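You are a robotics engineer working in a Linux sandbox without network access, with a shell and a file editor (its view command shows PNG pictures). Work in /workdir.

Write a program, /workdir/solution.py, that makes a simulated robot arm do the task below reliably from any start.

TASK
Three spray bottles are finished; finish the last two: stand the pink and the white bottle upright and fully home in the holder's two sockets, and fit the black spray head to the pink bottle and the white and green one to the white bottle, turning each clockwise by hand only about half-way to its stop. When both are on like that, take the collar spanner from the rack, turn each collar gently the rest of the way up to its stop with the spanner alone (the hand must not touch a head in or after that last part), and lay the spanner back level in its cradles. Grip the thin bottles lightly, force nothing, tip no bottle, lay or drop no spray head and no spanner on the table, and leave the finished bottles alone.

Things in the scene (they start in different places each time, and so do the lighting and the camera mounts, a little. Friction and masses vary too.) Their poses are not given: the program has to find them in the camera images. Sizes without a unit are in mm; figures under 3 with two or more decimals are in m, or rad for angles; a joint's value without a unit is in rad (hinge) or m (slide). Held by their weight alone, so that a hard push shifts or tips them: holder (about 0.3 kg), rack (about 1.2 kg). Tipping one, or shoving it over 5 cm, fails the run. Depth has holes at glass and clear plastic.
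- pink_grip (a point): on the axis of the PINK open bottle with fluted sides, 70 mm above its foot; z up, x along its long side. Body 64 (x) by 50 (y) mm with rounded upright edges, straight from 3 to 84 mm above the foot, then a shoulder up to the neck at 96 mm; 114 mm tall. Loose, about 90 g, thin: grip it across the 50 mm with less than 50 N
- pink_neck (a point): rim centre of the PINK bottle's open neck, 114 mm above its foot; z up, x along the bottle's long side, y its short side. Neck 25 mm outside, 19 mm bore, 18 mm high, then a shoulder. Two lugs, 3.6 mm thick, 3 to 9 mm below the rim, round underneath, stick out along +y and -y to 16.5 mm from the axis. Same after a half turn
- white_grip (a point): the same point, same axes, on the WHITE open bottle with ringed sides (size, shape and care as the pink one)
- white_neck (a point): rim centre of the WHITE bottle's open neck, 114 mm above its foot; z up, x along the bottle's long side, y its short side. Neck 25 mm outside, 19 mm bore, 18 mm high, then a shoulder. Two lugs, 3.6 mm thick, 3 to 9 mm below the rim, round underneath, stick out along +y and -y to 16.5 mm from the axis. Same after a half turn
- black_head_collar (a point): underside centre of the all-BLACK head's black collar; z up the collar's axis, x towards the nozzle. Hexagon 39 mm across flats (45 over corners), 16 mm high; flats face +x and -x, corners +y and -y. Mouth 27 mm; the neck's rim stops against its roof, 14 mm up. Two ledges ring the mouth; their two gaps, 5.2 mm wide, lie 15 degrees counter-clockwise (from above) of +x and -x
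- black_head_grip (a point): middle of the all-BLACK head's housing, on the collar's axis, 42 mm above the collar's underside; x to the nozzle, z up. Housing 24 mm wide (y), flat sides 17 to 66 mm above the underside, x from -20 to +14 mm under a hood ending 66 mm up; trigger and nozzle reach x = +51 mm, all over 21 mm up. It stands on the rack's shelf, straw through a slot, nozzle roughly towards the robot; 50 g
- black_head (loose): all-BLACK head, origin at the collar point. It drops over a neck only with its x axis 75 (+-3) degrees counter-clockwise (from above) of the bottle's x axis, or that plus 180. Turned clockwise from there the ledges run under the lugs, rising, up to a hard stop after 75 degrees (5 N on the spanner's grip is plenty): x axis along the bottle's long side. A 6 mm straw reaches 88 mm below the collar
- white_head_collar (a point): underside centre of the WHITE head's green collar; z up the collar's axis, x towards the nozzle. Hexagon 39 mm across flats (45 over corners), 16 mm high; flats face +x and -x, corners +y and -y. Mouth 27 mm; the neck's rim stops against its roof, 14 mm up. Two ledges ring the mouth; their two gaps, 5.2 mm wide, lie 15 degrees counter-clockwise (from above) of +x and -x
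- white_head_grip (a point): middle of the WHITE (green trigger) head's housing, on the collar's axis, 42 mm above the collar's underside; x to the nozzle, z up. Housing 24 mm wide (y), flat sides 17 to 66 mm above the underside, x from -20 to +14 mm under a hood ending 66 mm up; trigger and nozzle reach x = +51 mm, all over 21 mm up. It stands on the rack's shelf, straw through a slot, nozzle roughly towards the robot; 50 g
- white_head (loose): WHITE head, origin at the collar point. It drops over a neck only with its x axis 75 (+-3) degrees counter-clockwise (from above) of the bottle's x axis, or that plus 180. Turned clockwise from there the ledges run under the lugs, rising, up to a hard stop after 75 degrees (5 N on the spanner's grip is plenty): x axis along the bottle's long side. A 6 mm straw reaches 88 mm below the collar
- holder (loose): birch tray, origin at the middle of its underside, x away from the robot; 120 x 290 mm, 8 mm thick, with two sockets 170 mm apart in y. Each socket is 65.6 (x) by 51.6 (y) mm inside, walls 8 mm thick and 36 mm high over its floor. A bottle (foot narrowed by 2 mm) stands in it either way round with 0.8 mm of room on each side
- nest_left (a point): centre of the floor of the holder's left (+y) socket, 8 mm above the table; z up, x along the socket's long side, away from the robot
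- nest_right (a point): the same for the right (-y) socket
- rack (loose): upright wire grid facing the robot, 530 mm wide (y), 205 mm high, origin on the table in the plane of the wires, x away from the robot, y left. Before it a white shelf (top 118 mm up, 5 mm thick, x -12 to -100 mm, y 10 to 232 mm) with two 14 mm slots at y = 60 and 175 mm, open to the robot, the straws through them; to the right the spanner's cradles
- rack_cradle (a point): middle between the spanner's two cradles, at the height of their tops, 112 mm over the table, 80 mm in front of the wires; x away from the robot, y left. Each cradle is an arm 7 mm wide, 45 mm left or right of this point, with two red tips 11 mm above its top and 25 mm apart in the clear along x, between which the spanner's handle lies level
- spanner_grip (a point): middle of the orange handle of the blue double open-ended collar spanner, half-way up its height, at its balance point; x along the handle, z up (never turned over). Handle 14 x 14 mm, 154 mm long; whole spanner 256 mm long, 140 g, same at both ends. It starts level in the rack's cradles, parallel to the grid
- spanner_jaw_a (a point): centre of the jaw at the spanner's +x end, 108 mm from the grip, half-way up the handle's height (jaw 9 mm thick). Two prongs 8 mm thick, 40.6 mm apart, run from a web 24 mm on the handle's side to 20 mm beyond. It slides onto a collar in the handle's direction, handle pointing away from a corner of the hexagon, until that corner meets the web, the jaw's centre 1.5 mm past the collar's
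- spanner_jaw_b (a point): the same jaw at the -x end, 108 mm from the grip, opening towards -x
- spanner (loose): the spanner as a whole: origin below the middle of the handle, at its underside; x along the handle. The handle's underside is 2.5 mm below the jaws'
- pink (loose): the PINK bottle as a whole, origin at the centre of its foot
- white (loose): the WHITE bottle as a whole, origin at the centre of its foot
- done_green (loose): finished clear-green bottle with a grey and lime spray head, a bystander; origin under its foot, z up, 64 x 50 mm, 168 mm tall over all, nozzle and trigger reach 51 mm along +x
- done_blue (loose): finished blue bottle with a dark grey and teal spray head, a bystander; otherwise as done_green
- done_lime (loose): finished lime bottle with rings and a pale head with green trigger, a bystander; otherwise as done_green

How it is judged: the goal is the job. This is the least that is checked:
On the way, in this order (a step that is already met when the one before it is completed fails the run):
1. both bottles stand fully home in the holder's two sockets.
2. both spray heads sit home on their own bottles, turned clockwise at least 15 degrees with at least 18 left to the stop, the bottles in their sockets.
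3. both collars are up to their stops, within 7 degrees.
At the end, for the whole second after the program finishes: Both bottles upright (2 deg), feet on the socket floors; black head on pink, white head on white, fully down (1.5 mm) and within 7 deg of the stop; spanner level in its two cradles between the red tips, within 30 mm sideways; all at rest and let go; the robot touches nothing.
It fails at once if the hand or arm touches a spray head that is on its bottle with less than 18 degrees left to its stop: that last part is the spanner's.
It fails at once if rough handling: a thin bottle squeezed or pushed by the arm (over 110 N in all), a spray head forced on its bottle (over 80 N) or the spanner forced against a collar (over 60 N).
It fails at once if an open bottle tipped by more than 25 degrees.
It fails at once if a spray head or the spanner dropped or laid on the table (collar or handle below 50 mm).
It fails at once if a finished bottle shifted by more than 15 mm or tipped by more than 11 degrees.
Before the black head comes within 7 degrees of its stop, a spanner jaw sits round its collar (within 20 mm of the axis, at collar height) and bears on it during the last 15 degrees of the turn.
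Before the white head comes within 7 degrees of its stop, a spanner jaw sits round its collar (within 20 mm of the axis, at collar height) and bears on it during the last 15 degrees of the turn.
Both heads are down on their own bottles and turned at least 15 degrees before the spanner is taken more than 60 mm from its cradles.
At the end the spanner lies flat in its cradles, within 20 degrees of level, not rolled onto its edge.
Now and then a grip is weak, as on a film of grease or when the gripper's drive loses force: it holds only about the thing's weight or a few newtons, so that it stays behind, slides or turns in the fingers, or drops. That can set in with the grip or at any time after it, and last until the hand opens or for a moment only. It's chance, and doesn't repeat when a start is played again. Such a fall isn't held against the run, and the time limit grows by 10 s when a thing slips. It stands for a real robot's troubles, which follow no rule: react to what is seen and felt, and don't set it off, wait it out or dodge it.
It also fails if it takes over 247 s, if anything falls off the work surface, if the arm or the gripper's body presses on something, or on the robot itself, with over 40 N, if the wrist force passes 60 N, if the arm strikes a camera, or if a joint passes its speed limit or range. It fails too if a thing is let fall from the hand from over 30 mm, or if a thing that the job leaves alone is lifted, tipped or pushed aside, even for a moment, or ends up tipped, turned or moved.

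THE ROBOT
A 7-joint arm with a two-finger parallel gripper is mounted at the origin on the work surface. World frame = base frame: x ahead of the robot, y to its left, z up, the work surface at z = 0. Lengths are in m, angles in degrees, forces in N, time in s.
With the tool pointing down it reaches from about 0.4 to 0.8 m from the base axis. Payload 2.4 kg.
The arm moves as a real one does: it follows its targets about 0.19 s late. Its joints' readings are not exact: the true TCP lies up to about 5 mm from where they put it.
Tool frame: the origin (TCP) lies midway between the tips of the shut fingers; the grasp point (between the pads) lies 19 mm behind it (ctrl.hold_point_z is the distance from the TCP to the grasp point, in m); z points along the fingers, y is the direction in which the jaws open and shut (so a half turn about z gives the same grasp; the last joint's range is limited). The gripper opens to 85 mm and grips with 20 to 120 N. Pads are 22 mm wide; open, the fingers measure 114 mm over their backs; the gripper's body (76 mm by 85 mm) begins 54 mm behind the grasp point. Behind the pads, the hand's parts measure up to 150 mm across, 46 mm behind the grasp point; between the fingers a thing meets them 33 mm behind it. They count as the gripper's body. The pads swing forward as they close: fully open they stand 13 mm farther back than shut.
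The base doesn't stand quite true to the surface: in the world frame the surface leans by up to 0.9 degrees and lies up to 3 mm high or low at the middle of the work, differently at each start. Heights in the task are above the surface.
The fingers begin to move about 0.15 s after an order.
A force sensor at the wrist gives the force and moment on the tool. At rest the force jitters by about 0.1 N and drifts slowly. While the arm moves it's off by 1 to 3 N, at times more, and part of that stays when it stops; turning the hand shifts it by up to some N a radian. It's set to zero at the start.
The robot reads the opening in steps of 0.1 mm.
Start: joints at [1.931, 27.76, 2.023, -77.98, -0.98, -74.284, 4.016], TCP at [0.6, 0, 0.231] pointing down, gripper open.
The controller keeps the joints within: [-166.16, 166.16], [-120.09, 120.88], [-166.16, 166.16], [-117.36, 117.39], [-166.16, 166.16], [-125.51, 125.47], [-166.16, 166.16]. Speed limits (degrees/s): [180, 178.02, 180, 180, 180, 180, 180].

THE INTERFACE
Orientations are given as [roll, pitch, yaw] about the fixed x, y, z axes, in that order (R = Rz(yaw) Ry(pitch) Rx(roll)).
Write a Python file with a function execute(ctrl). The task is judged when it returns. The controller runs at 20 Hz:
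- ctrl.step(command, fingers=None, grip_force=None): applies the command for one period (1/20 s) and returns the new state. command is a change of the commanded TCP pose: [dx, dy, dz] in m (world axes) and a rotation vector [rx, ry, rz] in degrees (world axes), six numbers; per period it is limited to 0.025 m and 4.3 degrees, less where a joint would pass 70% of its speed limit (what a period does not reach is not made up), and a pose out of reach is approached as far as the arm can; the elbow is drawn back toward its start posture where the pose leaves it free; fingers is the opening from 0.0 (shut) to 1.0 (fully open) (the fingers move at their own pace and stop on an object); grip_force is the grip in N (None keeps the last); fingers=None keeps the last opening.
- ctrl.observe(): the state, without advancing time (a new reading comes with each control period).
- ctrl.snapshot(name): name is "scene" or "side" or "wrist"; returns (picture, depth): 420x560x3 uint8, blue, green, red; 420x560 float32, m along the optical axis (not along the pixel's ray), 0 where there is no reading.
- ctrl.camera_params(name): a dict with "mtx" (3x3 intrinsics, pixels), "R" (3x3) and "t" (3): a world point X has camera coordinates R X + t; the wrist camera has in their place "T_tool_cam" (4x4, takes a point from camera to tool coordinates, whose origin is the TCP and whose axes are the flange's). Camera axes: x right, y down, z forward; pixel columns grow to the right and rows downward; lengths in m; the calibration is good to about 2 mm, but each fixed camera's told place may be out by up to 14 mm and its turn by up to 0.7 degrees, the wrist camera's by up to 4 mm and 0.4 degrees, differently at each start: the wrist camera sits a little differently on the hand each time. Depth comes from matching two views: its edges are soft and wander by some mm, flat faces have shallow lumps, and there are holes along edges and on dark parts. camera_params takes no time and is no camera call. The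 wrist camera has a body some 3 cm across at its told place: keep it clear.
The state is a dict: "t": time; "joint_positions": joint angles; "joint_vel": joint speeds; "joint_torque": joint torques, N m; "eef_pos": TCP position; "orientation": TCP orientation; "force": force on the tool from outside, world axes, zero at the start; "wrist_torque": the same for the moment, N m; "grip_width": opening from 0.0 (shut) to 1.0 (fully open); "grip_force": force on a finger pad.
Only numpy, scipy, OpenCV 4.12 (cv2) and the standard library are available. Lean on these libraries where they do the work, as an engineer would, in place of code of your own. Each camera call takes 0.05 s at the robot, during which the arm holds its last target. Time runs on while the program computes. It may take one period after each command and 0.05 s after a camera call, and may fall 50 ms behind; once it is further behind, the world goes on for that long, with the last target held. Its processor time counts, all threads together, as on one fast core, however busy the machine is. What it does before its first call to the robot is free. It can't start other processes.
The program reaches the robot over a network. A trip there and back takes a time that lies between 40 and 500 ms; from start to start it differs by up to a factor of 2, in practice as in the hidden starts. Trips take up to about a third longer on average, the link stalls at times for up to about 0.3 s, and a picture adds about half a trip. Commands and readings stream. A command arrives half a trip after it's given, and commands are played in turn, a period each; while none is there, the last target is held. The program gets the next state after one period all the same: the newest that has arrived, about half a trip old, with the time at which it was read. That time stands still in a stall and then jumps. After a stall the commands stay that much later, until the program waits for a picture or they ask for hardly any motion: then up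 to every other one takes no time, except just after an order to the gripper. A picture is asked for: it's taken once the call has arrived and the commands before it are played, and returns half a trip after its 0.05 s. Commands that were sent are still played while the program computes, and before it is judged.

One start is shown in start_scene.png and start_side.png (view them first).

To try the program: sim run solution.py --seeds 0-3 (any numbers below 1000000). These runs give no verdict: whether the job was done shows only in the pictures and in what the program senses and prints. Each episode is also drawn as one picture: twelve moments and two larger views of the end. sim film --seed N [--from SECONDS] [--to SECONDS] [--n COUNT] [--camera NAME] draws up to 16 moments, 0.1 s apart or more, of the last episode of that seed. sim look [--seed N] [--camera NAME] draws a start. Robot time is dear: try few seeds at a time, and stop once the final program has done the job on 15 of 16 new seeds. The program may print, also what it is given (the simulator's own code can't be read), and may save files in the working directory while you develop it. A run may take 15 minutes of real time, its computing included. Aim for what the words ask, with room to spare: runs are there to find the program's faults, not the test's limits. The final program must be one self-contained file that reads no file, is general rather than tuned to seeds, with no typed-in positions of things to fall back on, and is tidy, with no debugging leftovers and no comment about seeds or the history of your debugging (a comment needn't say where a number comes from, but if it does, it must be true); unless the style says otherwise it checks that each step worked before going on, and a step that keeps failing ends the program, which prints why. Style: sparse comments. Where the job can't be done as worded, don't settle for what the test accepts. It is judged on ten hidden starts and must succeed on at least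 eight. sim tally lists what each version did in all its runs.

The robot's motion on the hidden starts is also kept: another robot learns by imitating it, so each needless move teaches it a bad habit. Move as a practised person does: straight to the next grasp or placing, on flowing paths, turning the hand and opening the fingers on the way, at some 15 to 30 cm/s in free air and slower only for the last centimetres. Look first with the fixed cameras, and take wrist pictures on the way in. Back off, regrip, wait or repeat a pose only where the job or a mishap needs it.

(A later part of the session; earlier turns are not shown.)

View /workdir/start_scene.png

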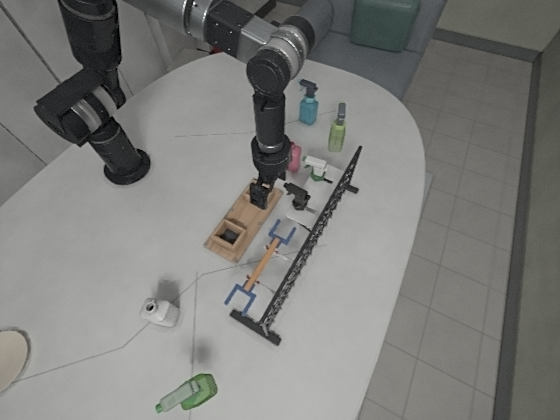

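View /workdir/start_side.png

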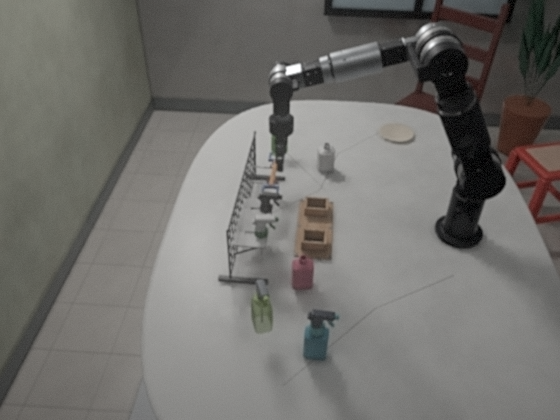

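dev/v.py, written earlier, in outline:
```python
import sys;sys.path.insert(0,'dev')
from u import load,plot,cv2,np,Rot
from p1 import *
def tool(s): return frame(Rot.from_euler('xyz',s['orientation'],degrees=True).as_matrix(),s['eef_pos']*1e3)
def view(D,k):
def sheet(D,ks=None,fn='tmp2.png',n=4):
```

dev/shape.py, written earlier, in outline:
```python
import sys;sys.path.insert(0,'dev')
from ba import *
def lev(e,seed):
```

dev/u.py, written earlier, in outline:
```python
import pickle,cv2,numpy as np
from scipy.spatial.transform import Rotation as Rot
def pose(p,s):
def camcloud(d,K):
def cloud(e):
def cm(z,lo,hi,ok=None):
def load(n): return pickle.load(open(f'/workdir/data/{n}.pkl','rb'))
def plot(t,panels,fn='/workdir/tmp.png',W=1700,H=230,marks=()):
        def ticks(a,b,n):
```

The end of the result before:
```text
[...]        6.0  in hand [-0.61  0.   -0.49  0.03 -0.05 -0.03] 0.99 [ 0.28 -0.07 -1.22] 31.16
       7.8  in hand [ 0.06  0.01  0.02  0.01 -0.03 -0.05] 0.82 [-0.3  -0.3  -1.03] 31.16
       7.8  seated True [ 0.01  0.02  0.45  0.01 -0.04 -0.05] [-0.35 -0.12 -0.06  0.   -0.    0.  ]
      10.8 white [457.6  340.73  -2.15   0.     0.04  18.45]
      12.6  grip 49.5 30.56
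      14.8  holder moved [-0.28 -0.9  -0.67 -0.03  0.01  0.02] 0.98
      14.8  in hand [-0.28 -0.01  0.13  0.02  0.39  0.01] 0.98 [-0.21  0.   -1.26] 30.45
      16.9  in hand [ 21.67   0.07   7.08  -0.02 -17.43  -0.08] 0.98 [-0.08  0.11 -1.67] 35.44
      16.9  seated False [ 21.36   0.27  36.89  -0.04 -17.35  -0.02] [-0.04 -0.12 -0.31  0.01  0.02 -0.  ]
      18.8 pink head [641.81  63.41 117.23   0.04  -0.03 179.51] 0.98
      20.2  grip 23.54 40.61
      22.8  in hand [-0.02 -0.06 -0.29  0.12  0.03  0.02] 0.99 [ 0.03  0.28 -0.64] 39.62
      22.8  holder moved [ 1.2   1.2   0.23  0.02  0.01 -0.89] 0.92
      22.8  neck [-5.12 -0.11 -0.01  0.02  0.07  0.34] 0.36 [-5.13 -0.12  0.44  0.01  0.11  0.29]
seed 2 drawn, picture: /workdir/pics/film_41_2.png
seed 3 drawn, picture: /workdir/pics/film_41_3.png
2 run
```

```bash
cd /workdir; python3 dev/v.py 3 12.5 17.5; cp tmp.png tmp3.png; python3 dev/v.py 2 43 65;python3 - <<'E'
import sys;sys.path.insert(0,'dev')
from v import *
for n,a,b in (('r2',14.3,16.6),('r3',14.3,16.9)):
  D=load(n)
  for g,s,st,f in D['log']:
    if a<st['t']<b: M=inv(D['level'])@tool(st);print('%.2f'%st['t'],g[:3,3],(s-g)[:3,3],M[:3,3]-g[:3,3],st['force'],st['wrist_torque'],st['joint_positions'][3].round(1))
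E
```

View /workdir/tmp.png

View /workdir/tmp2.png

```text
14.31 [487.82  76.75 116.49] [-0.38  0.1  -0.3 ] [-0.51 45.37 10.2 ] [ 1.34  0.68 -1.94] [-0.03  0.    0.  ] -101.8
14.38 [487.84  76.32 116.36] [-0.38  0.1  -0.3 ] [-0.22 30.2   7.89] [ 1.2  -1.19 -1.74] [-0.07  0.01  0.  ] -102.3
14.43 [487.84  76.32 116.36] [-0.38  0.1  -0.3 ] [-0.05 20.24  6.13] [ 0.6  -1.61 -0.58] [-0.08  0.    0.  ] -102.6
14.47 [487.84  76.32 116.36] [-0.38  0.1  -0.3 ] [ 0.04 13.63  4.68] [-0.64 -1.32 -0.95] [-0.1   0.01  0.  ] -102.9
14.53 [487.84  76.32 116.36] [-0.38  0.1  -0.3 ] [0.04 7.19 2.91] [-0.91 -1.11 -1.77] [-0.09  0.01 -0.  ] -103.1
14.57 [487.84  76.32 116.36] [-0.38  0.1  -0.3 ] [0.03 4.46 1.97] [-0.43 -0.25 -0.77] [-0.07  0.01  0.  ] -103.1
14.62 [487.84  76.32 116.36] [-0.38  0.1  -0.3 ] [0.05 2.66 1.22] [-0.18  0.02 -0.76] [-0.03  0.    0.  ] -103.2
14.68 [487.84  76.32 116.36] [-0.38  0.1  -0.3 ] [0.1  1.76 0.74] [ 0.13  0.25 -0.98] [-0.02  0.    0.01] -103.3
14.72 [487.84  76.32 116.36] [-0.39  0.1  -0.3 ] [0.12 1.41 0.56] [ 0.31  0.08 -1.07] [-0.    0.01 -0.  ] -103.3
14.76 [487.84  76.32 116.36] [-0.4   0.11 -0.31] [0.12 1.12 0.47] [-0.   -0.04 -0.95] [-0.02 -0.    0.  ] -103.3
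15.00 [487.83  76.31 116.25] [-0.4   0.11 -0.31] [-0.08 -0.02  0.25] [-0.06  0.18 -0.86] [-0.01  0.01 -0.  ] -103.4
15.05 [487.8   76.27 115.77] [-0.39  0.11 -0.31] [-0.08 -0.15  0.68] [ 0.06  0.03 -0.83] [-0.02 -0.   -0.01] -103.4
15.11 [487.73  76.19 114.66] [-0.38  0.12 -0.31] [-0.03  0.03  1.74] [-0.26  0.28 -0.94] [-0.01 -0.   -0.  ] -103.4
15.16 [487.63  76.06 112.89] [-0.38  0.12 -0.31] [0.08 0.33 3.46] [-0.21  0.31 -0.84] [-0.02 -0.01 -0.  ] -103.4
15.20 [487.51  75.91 110.7 ] [-0.37  0.12 -0.31] [0.22 0.56 5.58] [ 0.    0.4  -0.97] [-0.  0. -0.] -103.4
15.26 [487.41  75.78 108.49] [-0.36  0.12 -0.31] [0.43 0.66 7.61] [-0.36  0.3  -0.75] [-0.01  0.01  0.  ] -103.4
15.29 [487.35  75.7  106.55] [-0.36  0.11 -0.31] [0.55 0.72 9.26] [-0.21 -0.03 -0.39] [-0.01  0.01 -0.  ] -103.4
15.36 [487.32  75.67 104.93] [-0.37  0.1  -0.31] [0.58 0.64 9.64] [-0.23  0.51 -0.24] [-0.02 -0.    0.  ] -103.5
15.41 [487.32  75.66 103.48] [-0.38  0.09 -0.31] [0.52 0.5  9.6 ] [ 0.13 -0.15 -0.24] [-0.01  0.02  0.  ] -103.6
15.45 [487.32  75.66 102.08] [-0.39  0.09 -0.31] [0.39 0.34 9.47] [ 0.08 -0.17 -0.26] [-0.01  0.    0.  ] -103.7
15.51 [487.32  75.66 100.65] [-0.4   0.09 -0.31] [0.16 0.11 8.62] [-0.49  0.36 -0.54] [-0.01  0.   -0.01] -103.8
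15.56 [487.32  75.66  99.07] [-0.4   0.09 -0.31] [ 0.02 -0.06  8.32] [-0.4  -0.04 -0.76] [-0.01  0.01  0.  ] -103.9
15.61 [487.32  75.66  97.14] [-0.4   0.1  -0.31] [-0.05 -0.2   8.54] [-0.19 -0.23 -0.43] [-0.02 -0.   -0.  ] -104.0
15.64 [487.32  75.66  94.67] [-0.4   0.11 -0.31] [-0.08 -0.25  9.94] [-0.01 -0.14 -0.57] [-0.02  0.    0.01] -104.1
15.70 [487.32  75.66  91.64] [-0.39  0.13 -0.31] [-0.03 -0.3  11.24] [ 0.12  0.07 -0.38] [-0.01 -0.    0.01] -104.1
15.76 [487.32  75.66  88.18] [-0.39  0.14 -0.31] [ 0.05 -0.33 12.98] [ 0.02  0.51 -0.31] [-0.    0.01  0.  ] -104.2
15.81 [487.32  75.66  84.49] [-0.39  0.16 -0.31] [ 0.14 -0.27 15.01] [ 0.02  0.31 -0.38] [-0.01  0.   -0.  ] -104.3
15.86 [487.32  75.66  80.78] [-0.4   0.18 -0.31] [ 0.17 -0.17 16.76] [-2.11  0.67  7.81] [-0.07  0.29 -0.03] -104.4
15.90 [487.49  75.49  97.54] [-0.4   0.18 -0.31] [ 0.12  0.2  -1.9 ] [ 0.38  1.22 -0.94] [0.14 0.01 0.02] -104.5
15.94 [487.49  75.49  97.54] [-0.4   0.18 -0.31] [ 0.21  0.29 -4.18] [ 0.86  0.54 -0.44] [-0.    0.    0.01] -104.6
16.01 [487.49  75.49  97.54] [-0.4   0.18 -0.31] [-0.06  0.26 -8.47] [ 0.45 -0.13 -1.11] [ 0.08 -0.04  0.02] -104.8
16.06 [487.49  75.49  97.54] [-0.4   0.18 -0.31] [ -0.78   0.23 -10.23] [ 0.45  0.3  -2.14] [ 0.03 -0.11  0.02] -104.9
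16.11 [487.49  75.49  97.54] [-0.4   0.18 -0.31] [-1.52  0.23 -9.28] [-0.29  0.12 -1.92] [ 0.02 -0.09  0.02] -104.9
16.15 [487.49  75.49  97.54] [-0.4   0.18 -0.31] [-1.92  0.3  -7.42] [-0.25 -0.46 -1.67] [-0.03 -0.08  0.02] -104.8
16.20 [487.49  75.49  97.54] [-0.4   0.18 -0.31] [-1.52  0.4  -4.88] [-0.09 -0.35 -1.01] [-0.01 -0.    0.01] -104.7
16.26 [487.49  75.49  97.54] [-0.4   0.18 -0.31] [-0.88  0.45 -2.59] [-0.26  0.02 -1.12] [-0.    0.09  0.01] -104.6
16.31 [487.49  75.49  97.54] [-0.4   0.18 -0.31] [-0.61  0.45 -1.46] [-0.27  0.15 -0.47] [-0.01  0.11  0.02] -104.5
16.36 [487.49  75.49  97.54] [-0.4   0.18 -0.31] [-0.49  0.39 -0.88] [-0.34  0.   -0.89] [0.01 0.1  0.  ] -104.5
16.59 [487.49  75.49  97.54] [-0.4   0.18 -0.31] [-0.29 -0.07 -0.25] [-0.15  0.23 -1.11] [0.07 0.09 0.01] -104.5
Traceback (most recent call last):
  File "/workdir/dev/v.py", line 21, in <module>
    D=load('r'+sys.argv[1]);sheet(D);curves(D,*(map(float,sys.argv[2:4]) if len(sys.argv)>2 else (0,999)))
  File "/workdir/dev/u.py", line 18, in load
    def load(n): return pickle.load(open(f'/workdir/data/{n}.pkl','rb'))
                                    ~~~~^^^^^^^^^^^^^^^^^^^^^^^^^^^^^^^
FileNotFoundError: [Errno 2] No such file or directory: '/workdir/data/r3.pkl'
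Traceback (most recent call last):
  File "<stdin>", line 4, in <module>
  File "/workdir/dev/u.py", line 18, in load
    def load(n): return pickle.load(open(f'/workdir/data/{n}.pkl','rb'))
                                    ~~~~^^^^^^^^^^^^^^^^^^^^^^^^^^^^^^^
FileNotFoundError: [Errno 2] No such file or directory: '/workdir/data/r3.pkl'
```

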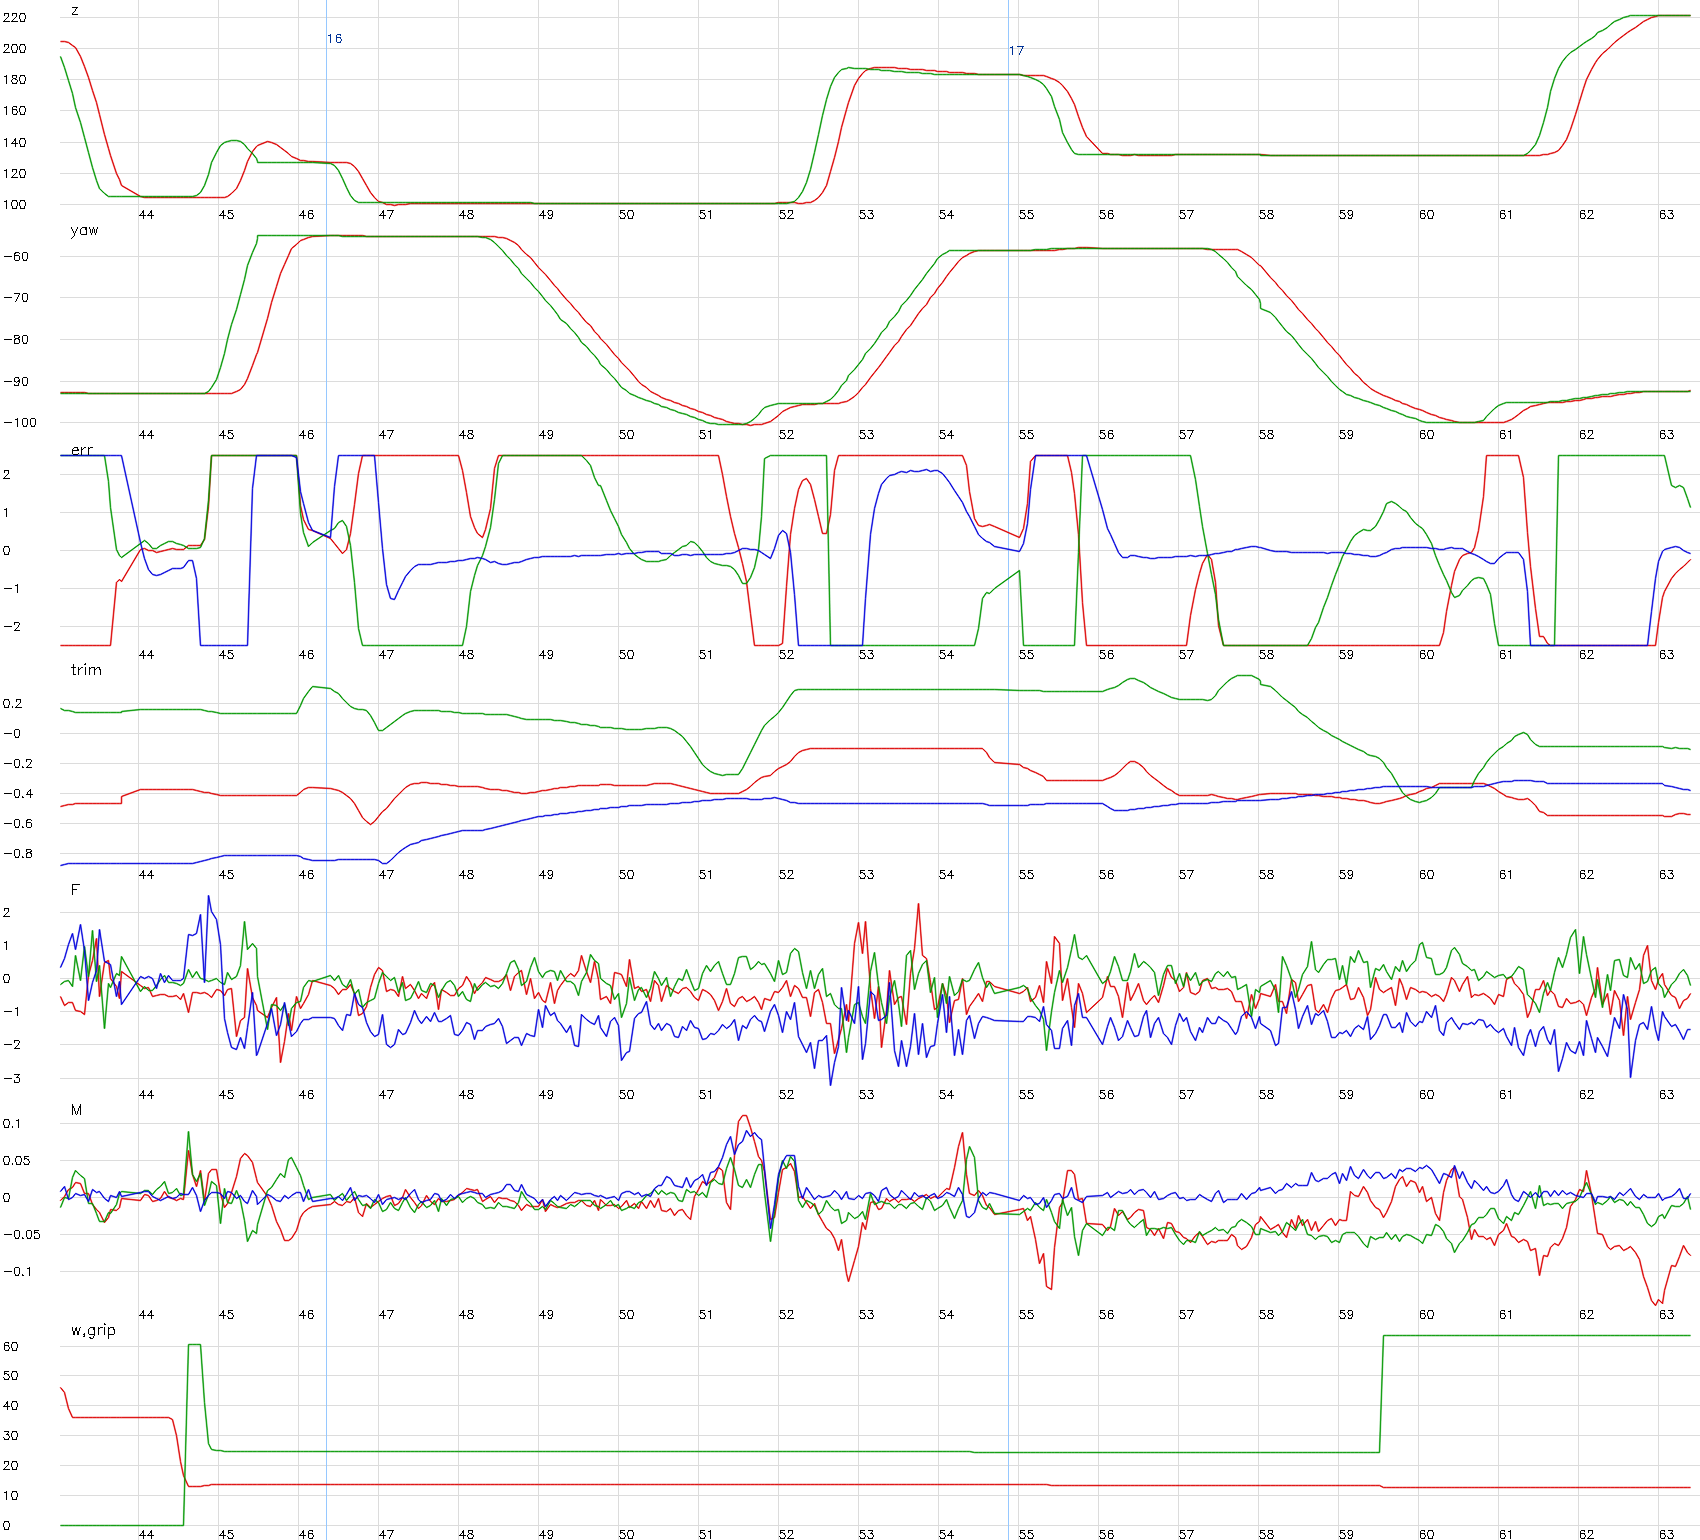

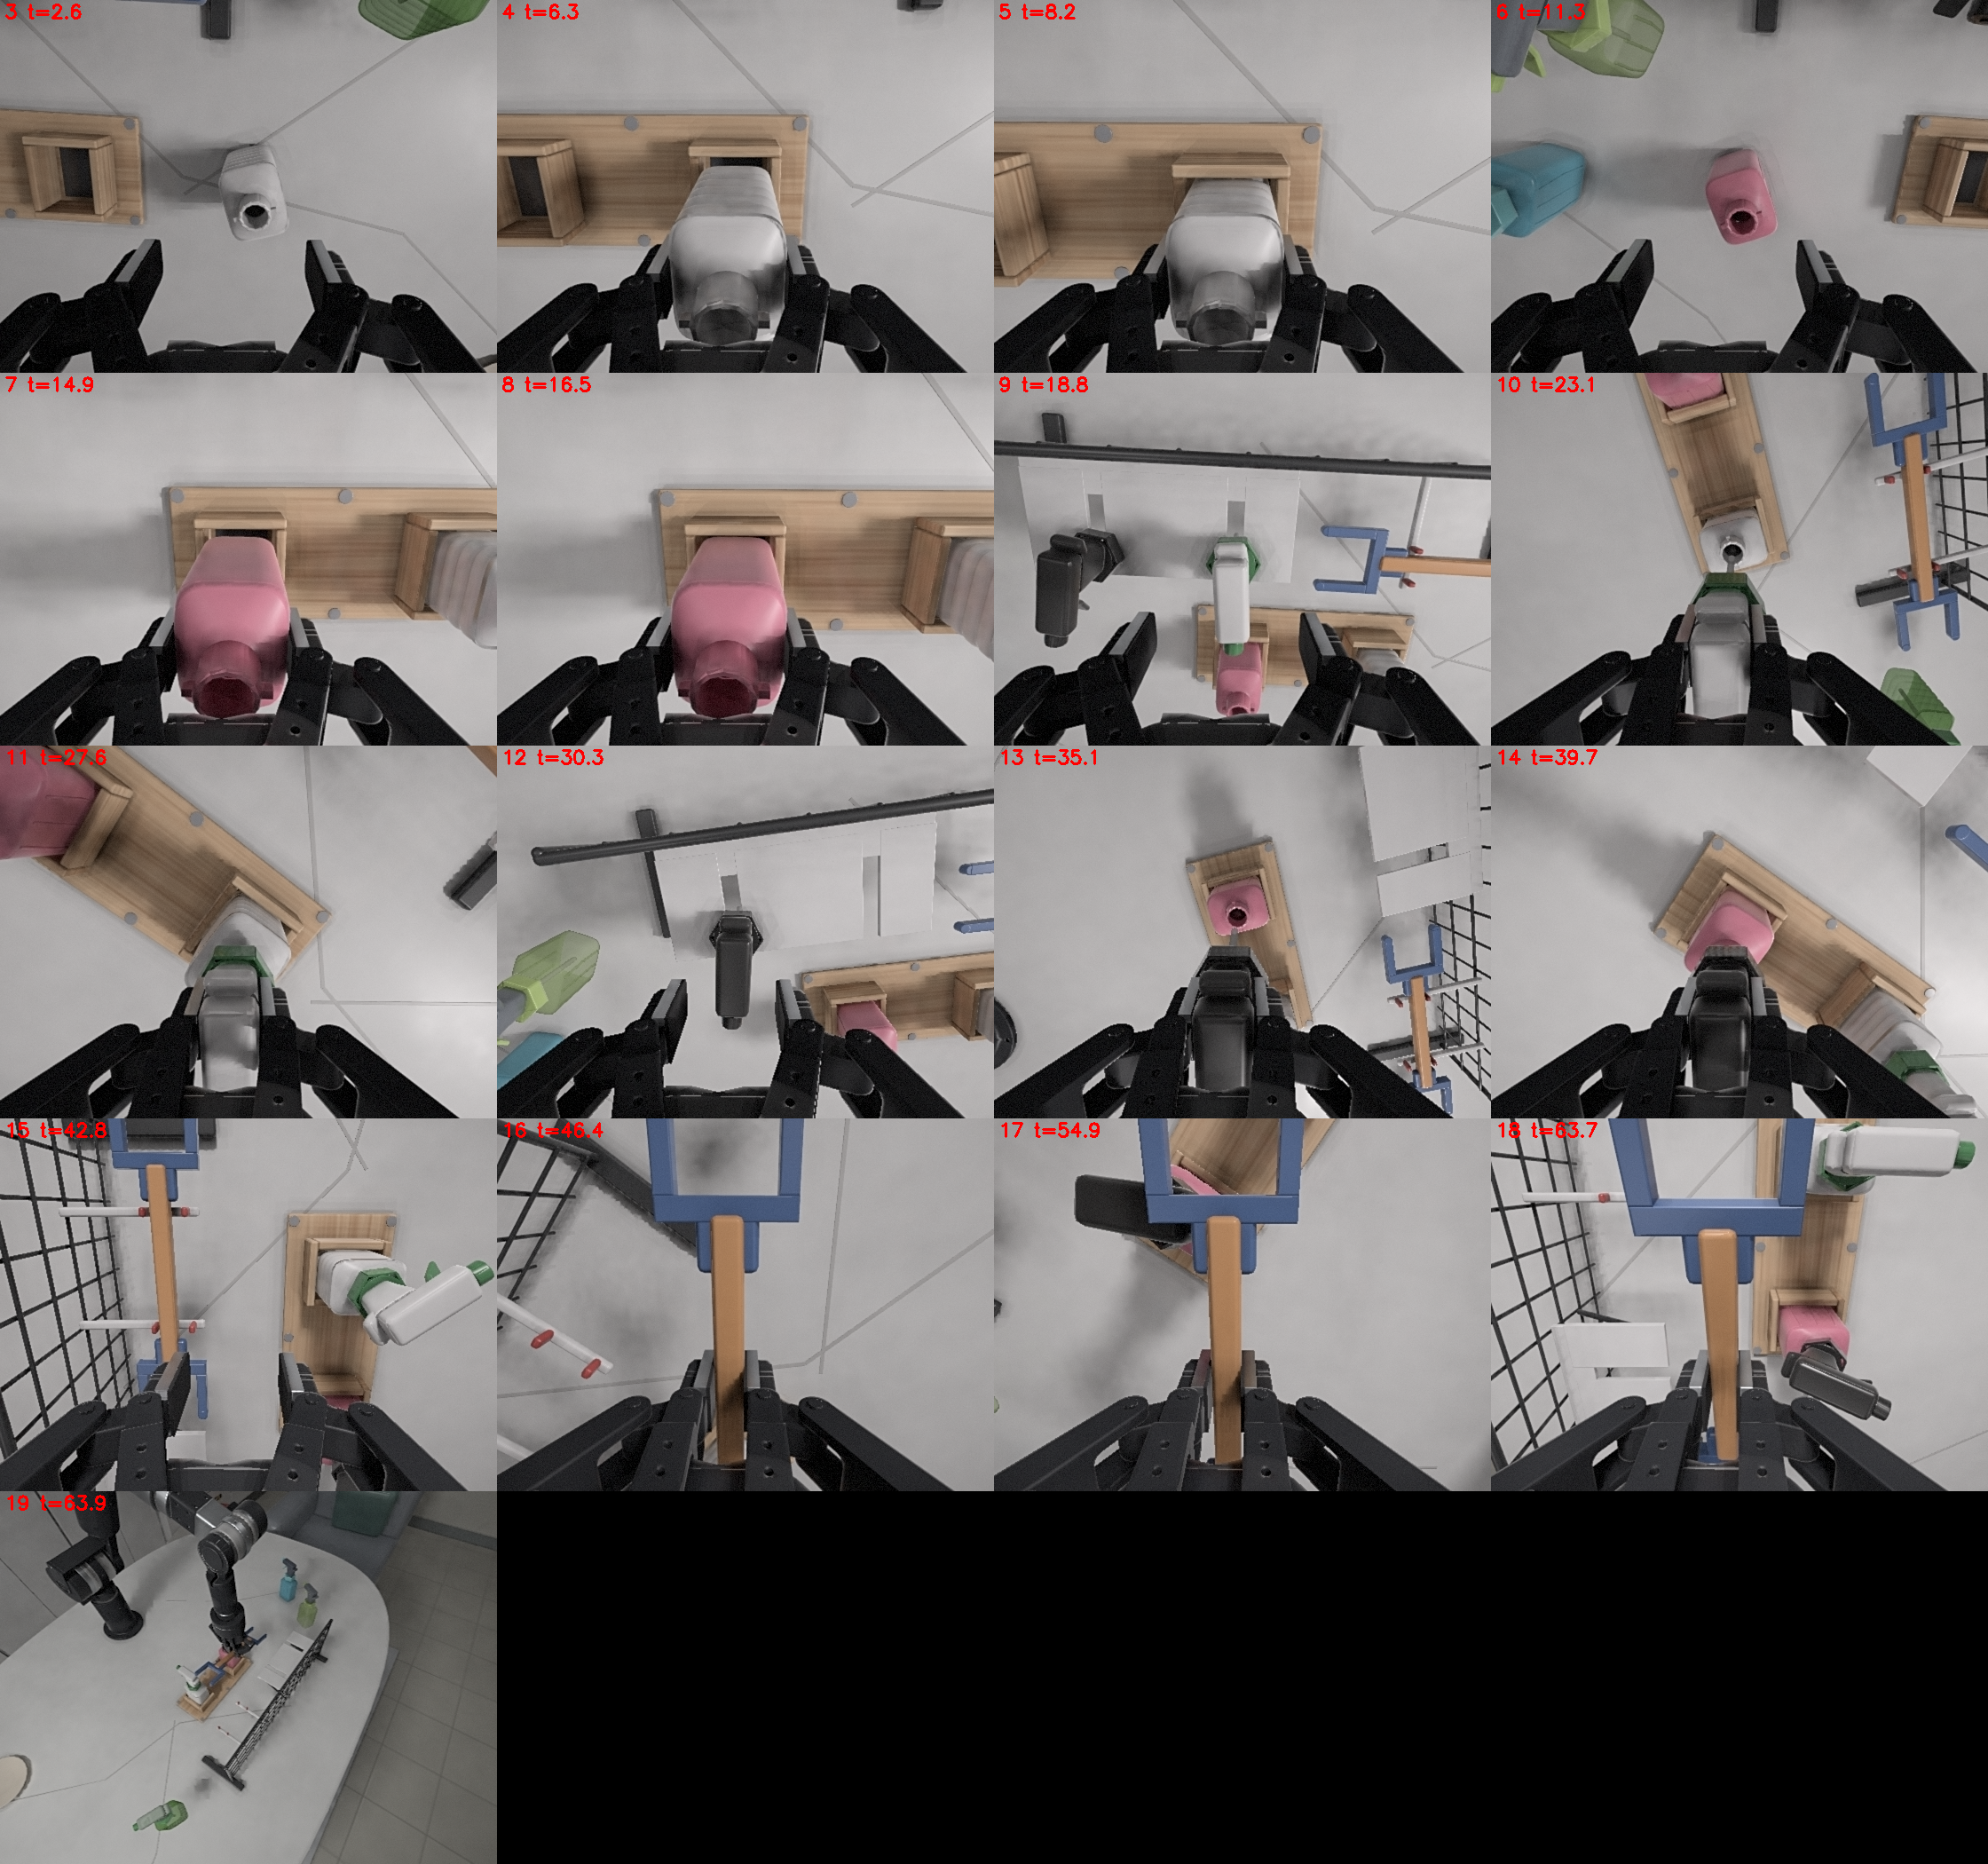

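```bash
cd /workdir; cat > dev/t3.py <<'E'
import sys;sys.path.insert(0,'dev')
from v import *
from shape import sc
from u import cm
D=load('r2');DOWN=twist([0,0,0,180,0,0]);v=view(D,0);H=find_holder(v);rows=[]
for k,side in ((4,-1),(7,1),(8,1)):
    v=view(D,k);B,s=v.fit(BOTTLE,v.tool@inv(shift(z=58)@DOWN),(6,.3,6,.3,6,.3));H1,s=v.fit(HOLDER,H,(3,3,2,.1,.1,1.5),(6,4,3,2.5,2.5),(6,4,3,2))
    H2,s=v.fit(HOLDER._replace(outlines=()),H,(3,3,2,.1,.1,1.5),(6,4,3,2.5,2.5))
    S=H1@shift(0,85*side,8);print(k,offset(S,B),'depth-only',offset(S,H2@shift(0,85*side,8)))
    P=apply(inv(B),v.points[v.good]);Q=apply(inv(S),v.points[v.good])
    for z in range(5,85,15):
        m=(np.abs(P[:,2]-z-5)<7)&(np.abs(P[:,0]-32)<3);print('   z',z,[P[m&(np.abs(P[:,1]-y)<2),0].mean().round(2) for y in (-16,-8,0,8,16)])
    m=(np.abs(P[:,2]-104)<5)&(np.abs(P[:,1])<3)&(np.abs(P[:,0]-12)<3);print('   neck front',P[m,0].mean())
    m=(np.abs(Q[:,2]-18)<10)&(np.abs(Q[:,1])<25)&(np.abs(Q[:,0]-41)<3);print('   wall outer',Q[m,0].mean())
    p=P[np.abs(P[:,1])<5][::2];q=Q[np.abs(Q[:,1])<15][::3];r=Q[np.abs(Q[:,0]-25)<6]
    rows.append(np.hstack([sc(p,p*0,0,2,(-20,45),(55,120),8),sc(q,q*0,0,2,(5,70),(-12,53),8),sc(r,r*0,1,2,(-45,45),(-12,53),8)]))
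cv2.imwrite('tmp.png',np.vstack(rows))
E
python3 dev/t3.py 2>&1 | grep -v -i -e warn -e 'ret =' ; sim film --seed 3 --from 14.8 --to 17 --n 12 --camera wrist
```

View /workdir/tmp.png

```text
4 [-1.38 -1.16 49.84  0.03  0.06 -0.15] depth-only [-0.15  0.44  0.05  0.05  0.03 -0.07]
   z 5 [np.float64(31.19), np.float64(32.59), np.float64(33.06), np.float64(32.03), np.float64(31.73)]
   z 20 [np.float64(31.11), np.float64(32.52), np.float64(32.5), np.float64(31.83), np.float64(31.91)]
   z 35 [np.float64(31.26), np.float64(32.37), np.float64(32.24), np.float64(32.0), np.float64(31.41)]
   z 50 [np.float64(31.44), np.float64(31.81), np.float64(32.25), np.float64(31.9), np.float64(31.18)]
   z 65 [np.float64(31.23), np.float64(31.77), np.float64(31.89), np.float64(31.63), np.float64(30.97)]
   z 80 [np.float64(30.88), np.float64(31.11), np.float64(31.08), np.float64(31.24), np.float64(30.78)]
   neck front 12.213554940461341
   wall outer 40.89277747795668
7 [ 0.65  1.19 50.69 -0.05 -0.11 -0.18] depth-only [-0.   -0.17  0.04 -0.03  0.09  0.04]
   z 5 [np.float64(30.98), np.float64(32.06), np.float64(32.29), np.float64(31.9), np.float64(31.79)]
   z 20 [np.float64(31.01), np.float64(32.11), np.float64(32.31), np.float64(31.78), np.float64(31.89)]
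   z 35 [np.float64(31.16), np.float64(32.11), np.float64(31.98), np.float64(32.09), np.float64(31.9)]
   z 50 [np.float64(31.31), np.float64(31.79), np.float64(32.28), np.float64(32.16), np.float64(31.2)]
   z 65 [np.float64(31.4), np.float64(31.85), np.float64(32.19), np.float64(31.94), np.float64(31.31)]
   z 80 [np.float64(30.82), np.float64(30.92), np.float64(31.04), np.float64(31.28), np.float64(30.78)]
   neck front 12.283889684113324
   wall outer 40.848957239667165
8 [ 0.6   0.41 31.1  -0.07  0.11 -0.17] depth-only [-0.2  -0.04  0.08 -0.03  0.06  0.13]
   z 5 [np.float64(32.43), np.float64(32.78), np.float64(33.13), np.float64(32.51), np.float64(33.03)]
   z 20 [np.float64(30.8), np.float64(32.15), np.float64(32.38), np.float64(31.73), np.float64(31.79)]
   z 35 [np.float64(31.1), np.float64(32.14), np.float64(32.06), np.float64(32.24), np.float64(32.08)]
   z 50 [np.float64(31.38), np.float64(31.88), np.float64(32.1), np.float64(32.26), np.float64(31.53)]
   z 65 [np.float64(31.36), np.float64(31.92), np.float64(31.98), np.float64(32.01), np.float64(31.24)]
   z 80 [np.float64(30.58), np.float64(30.96), np.float64(31.15), np.float64(31.23), np.float64(30.73)]
   neck front 12.188387136865325
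   wall outer 40.66009526434355
picture: /workdir/pics/part_0_3.png
```

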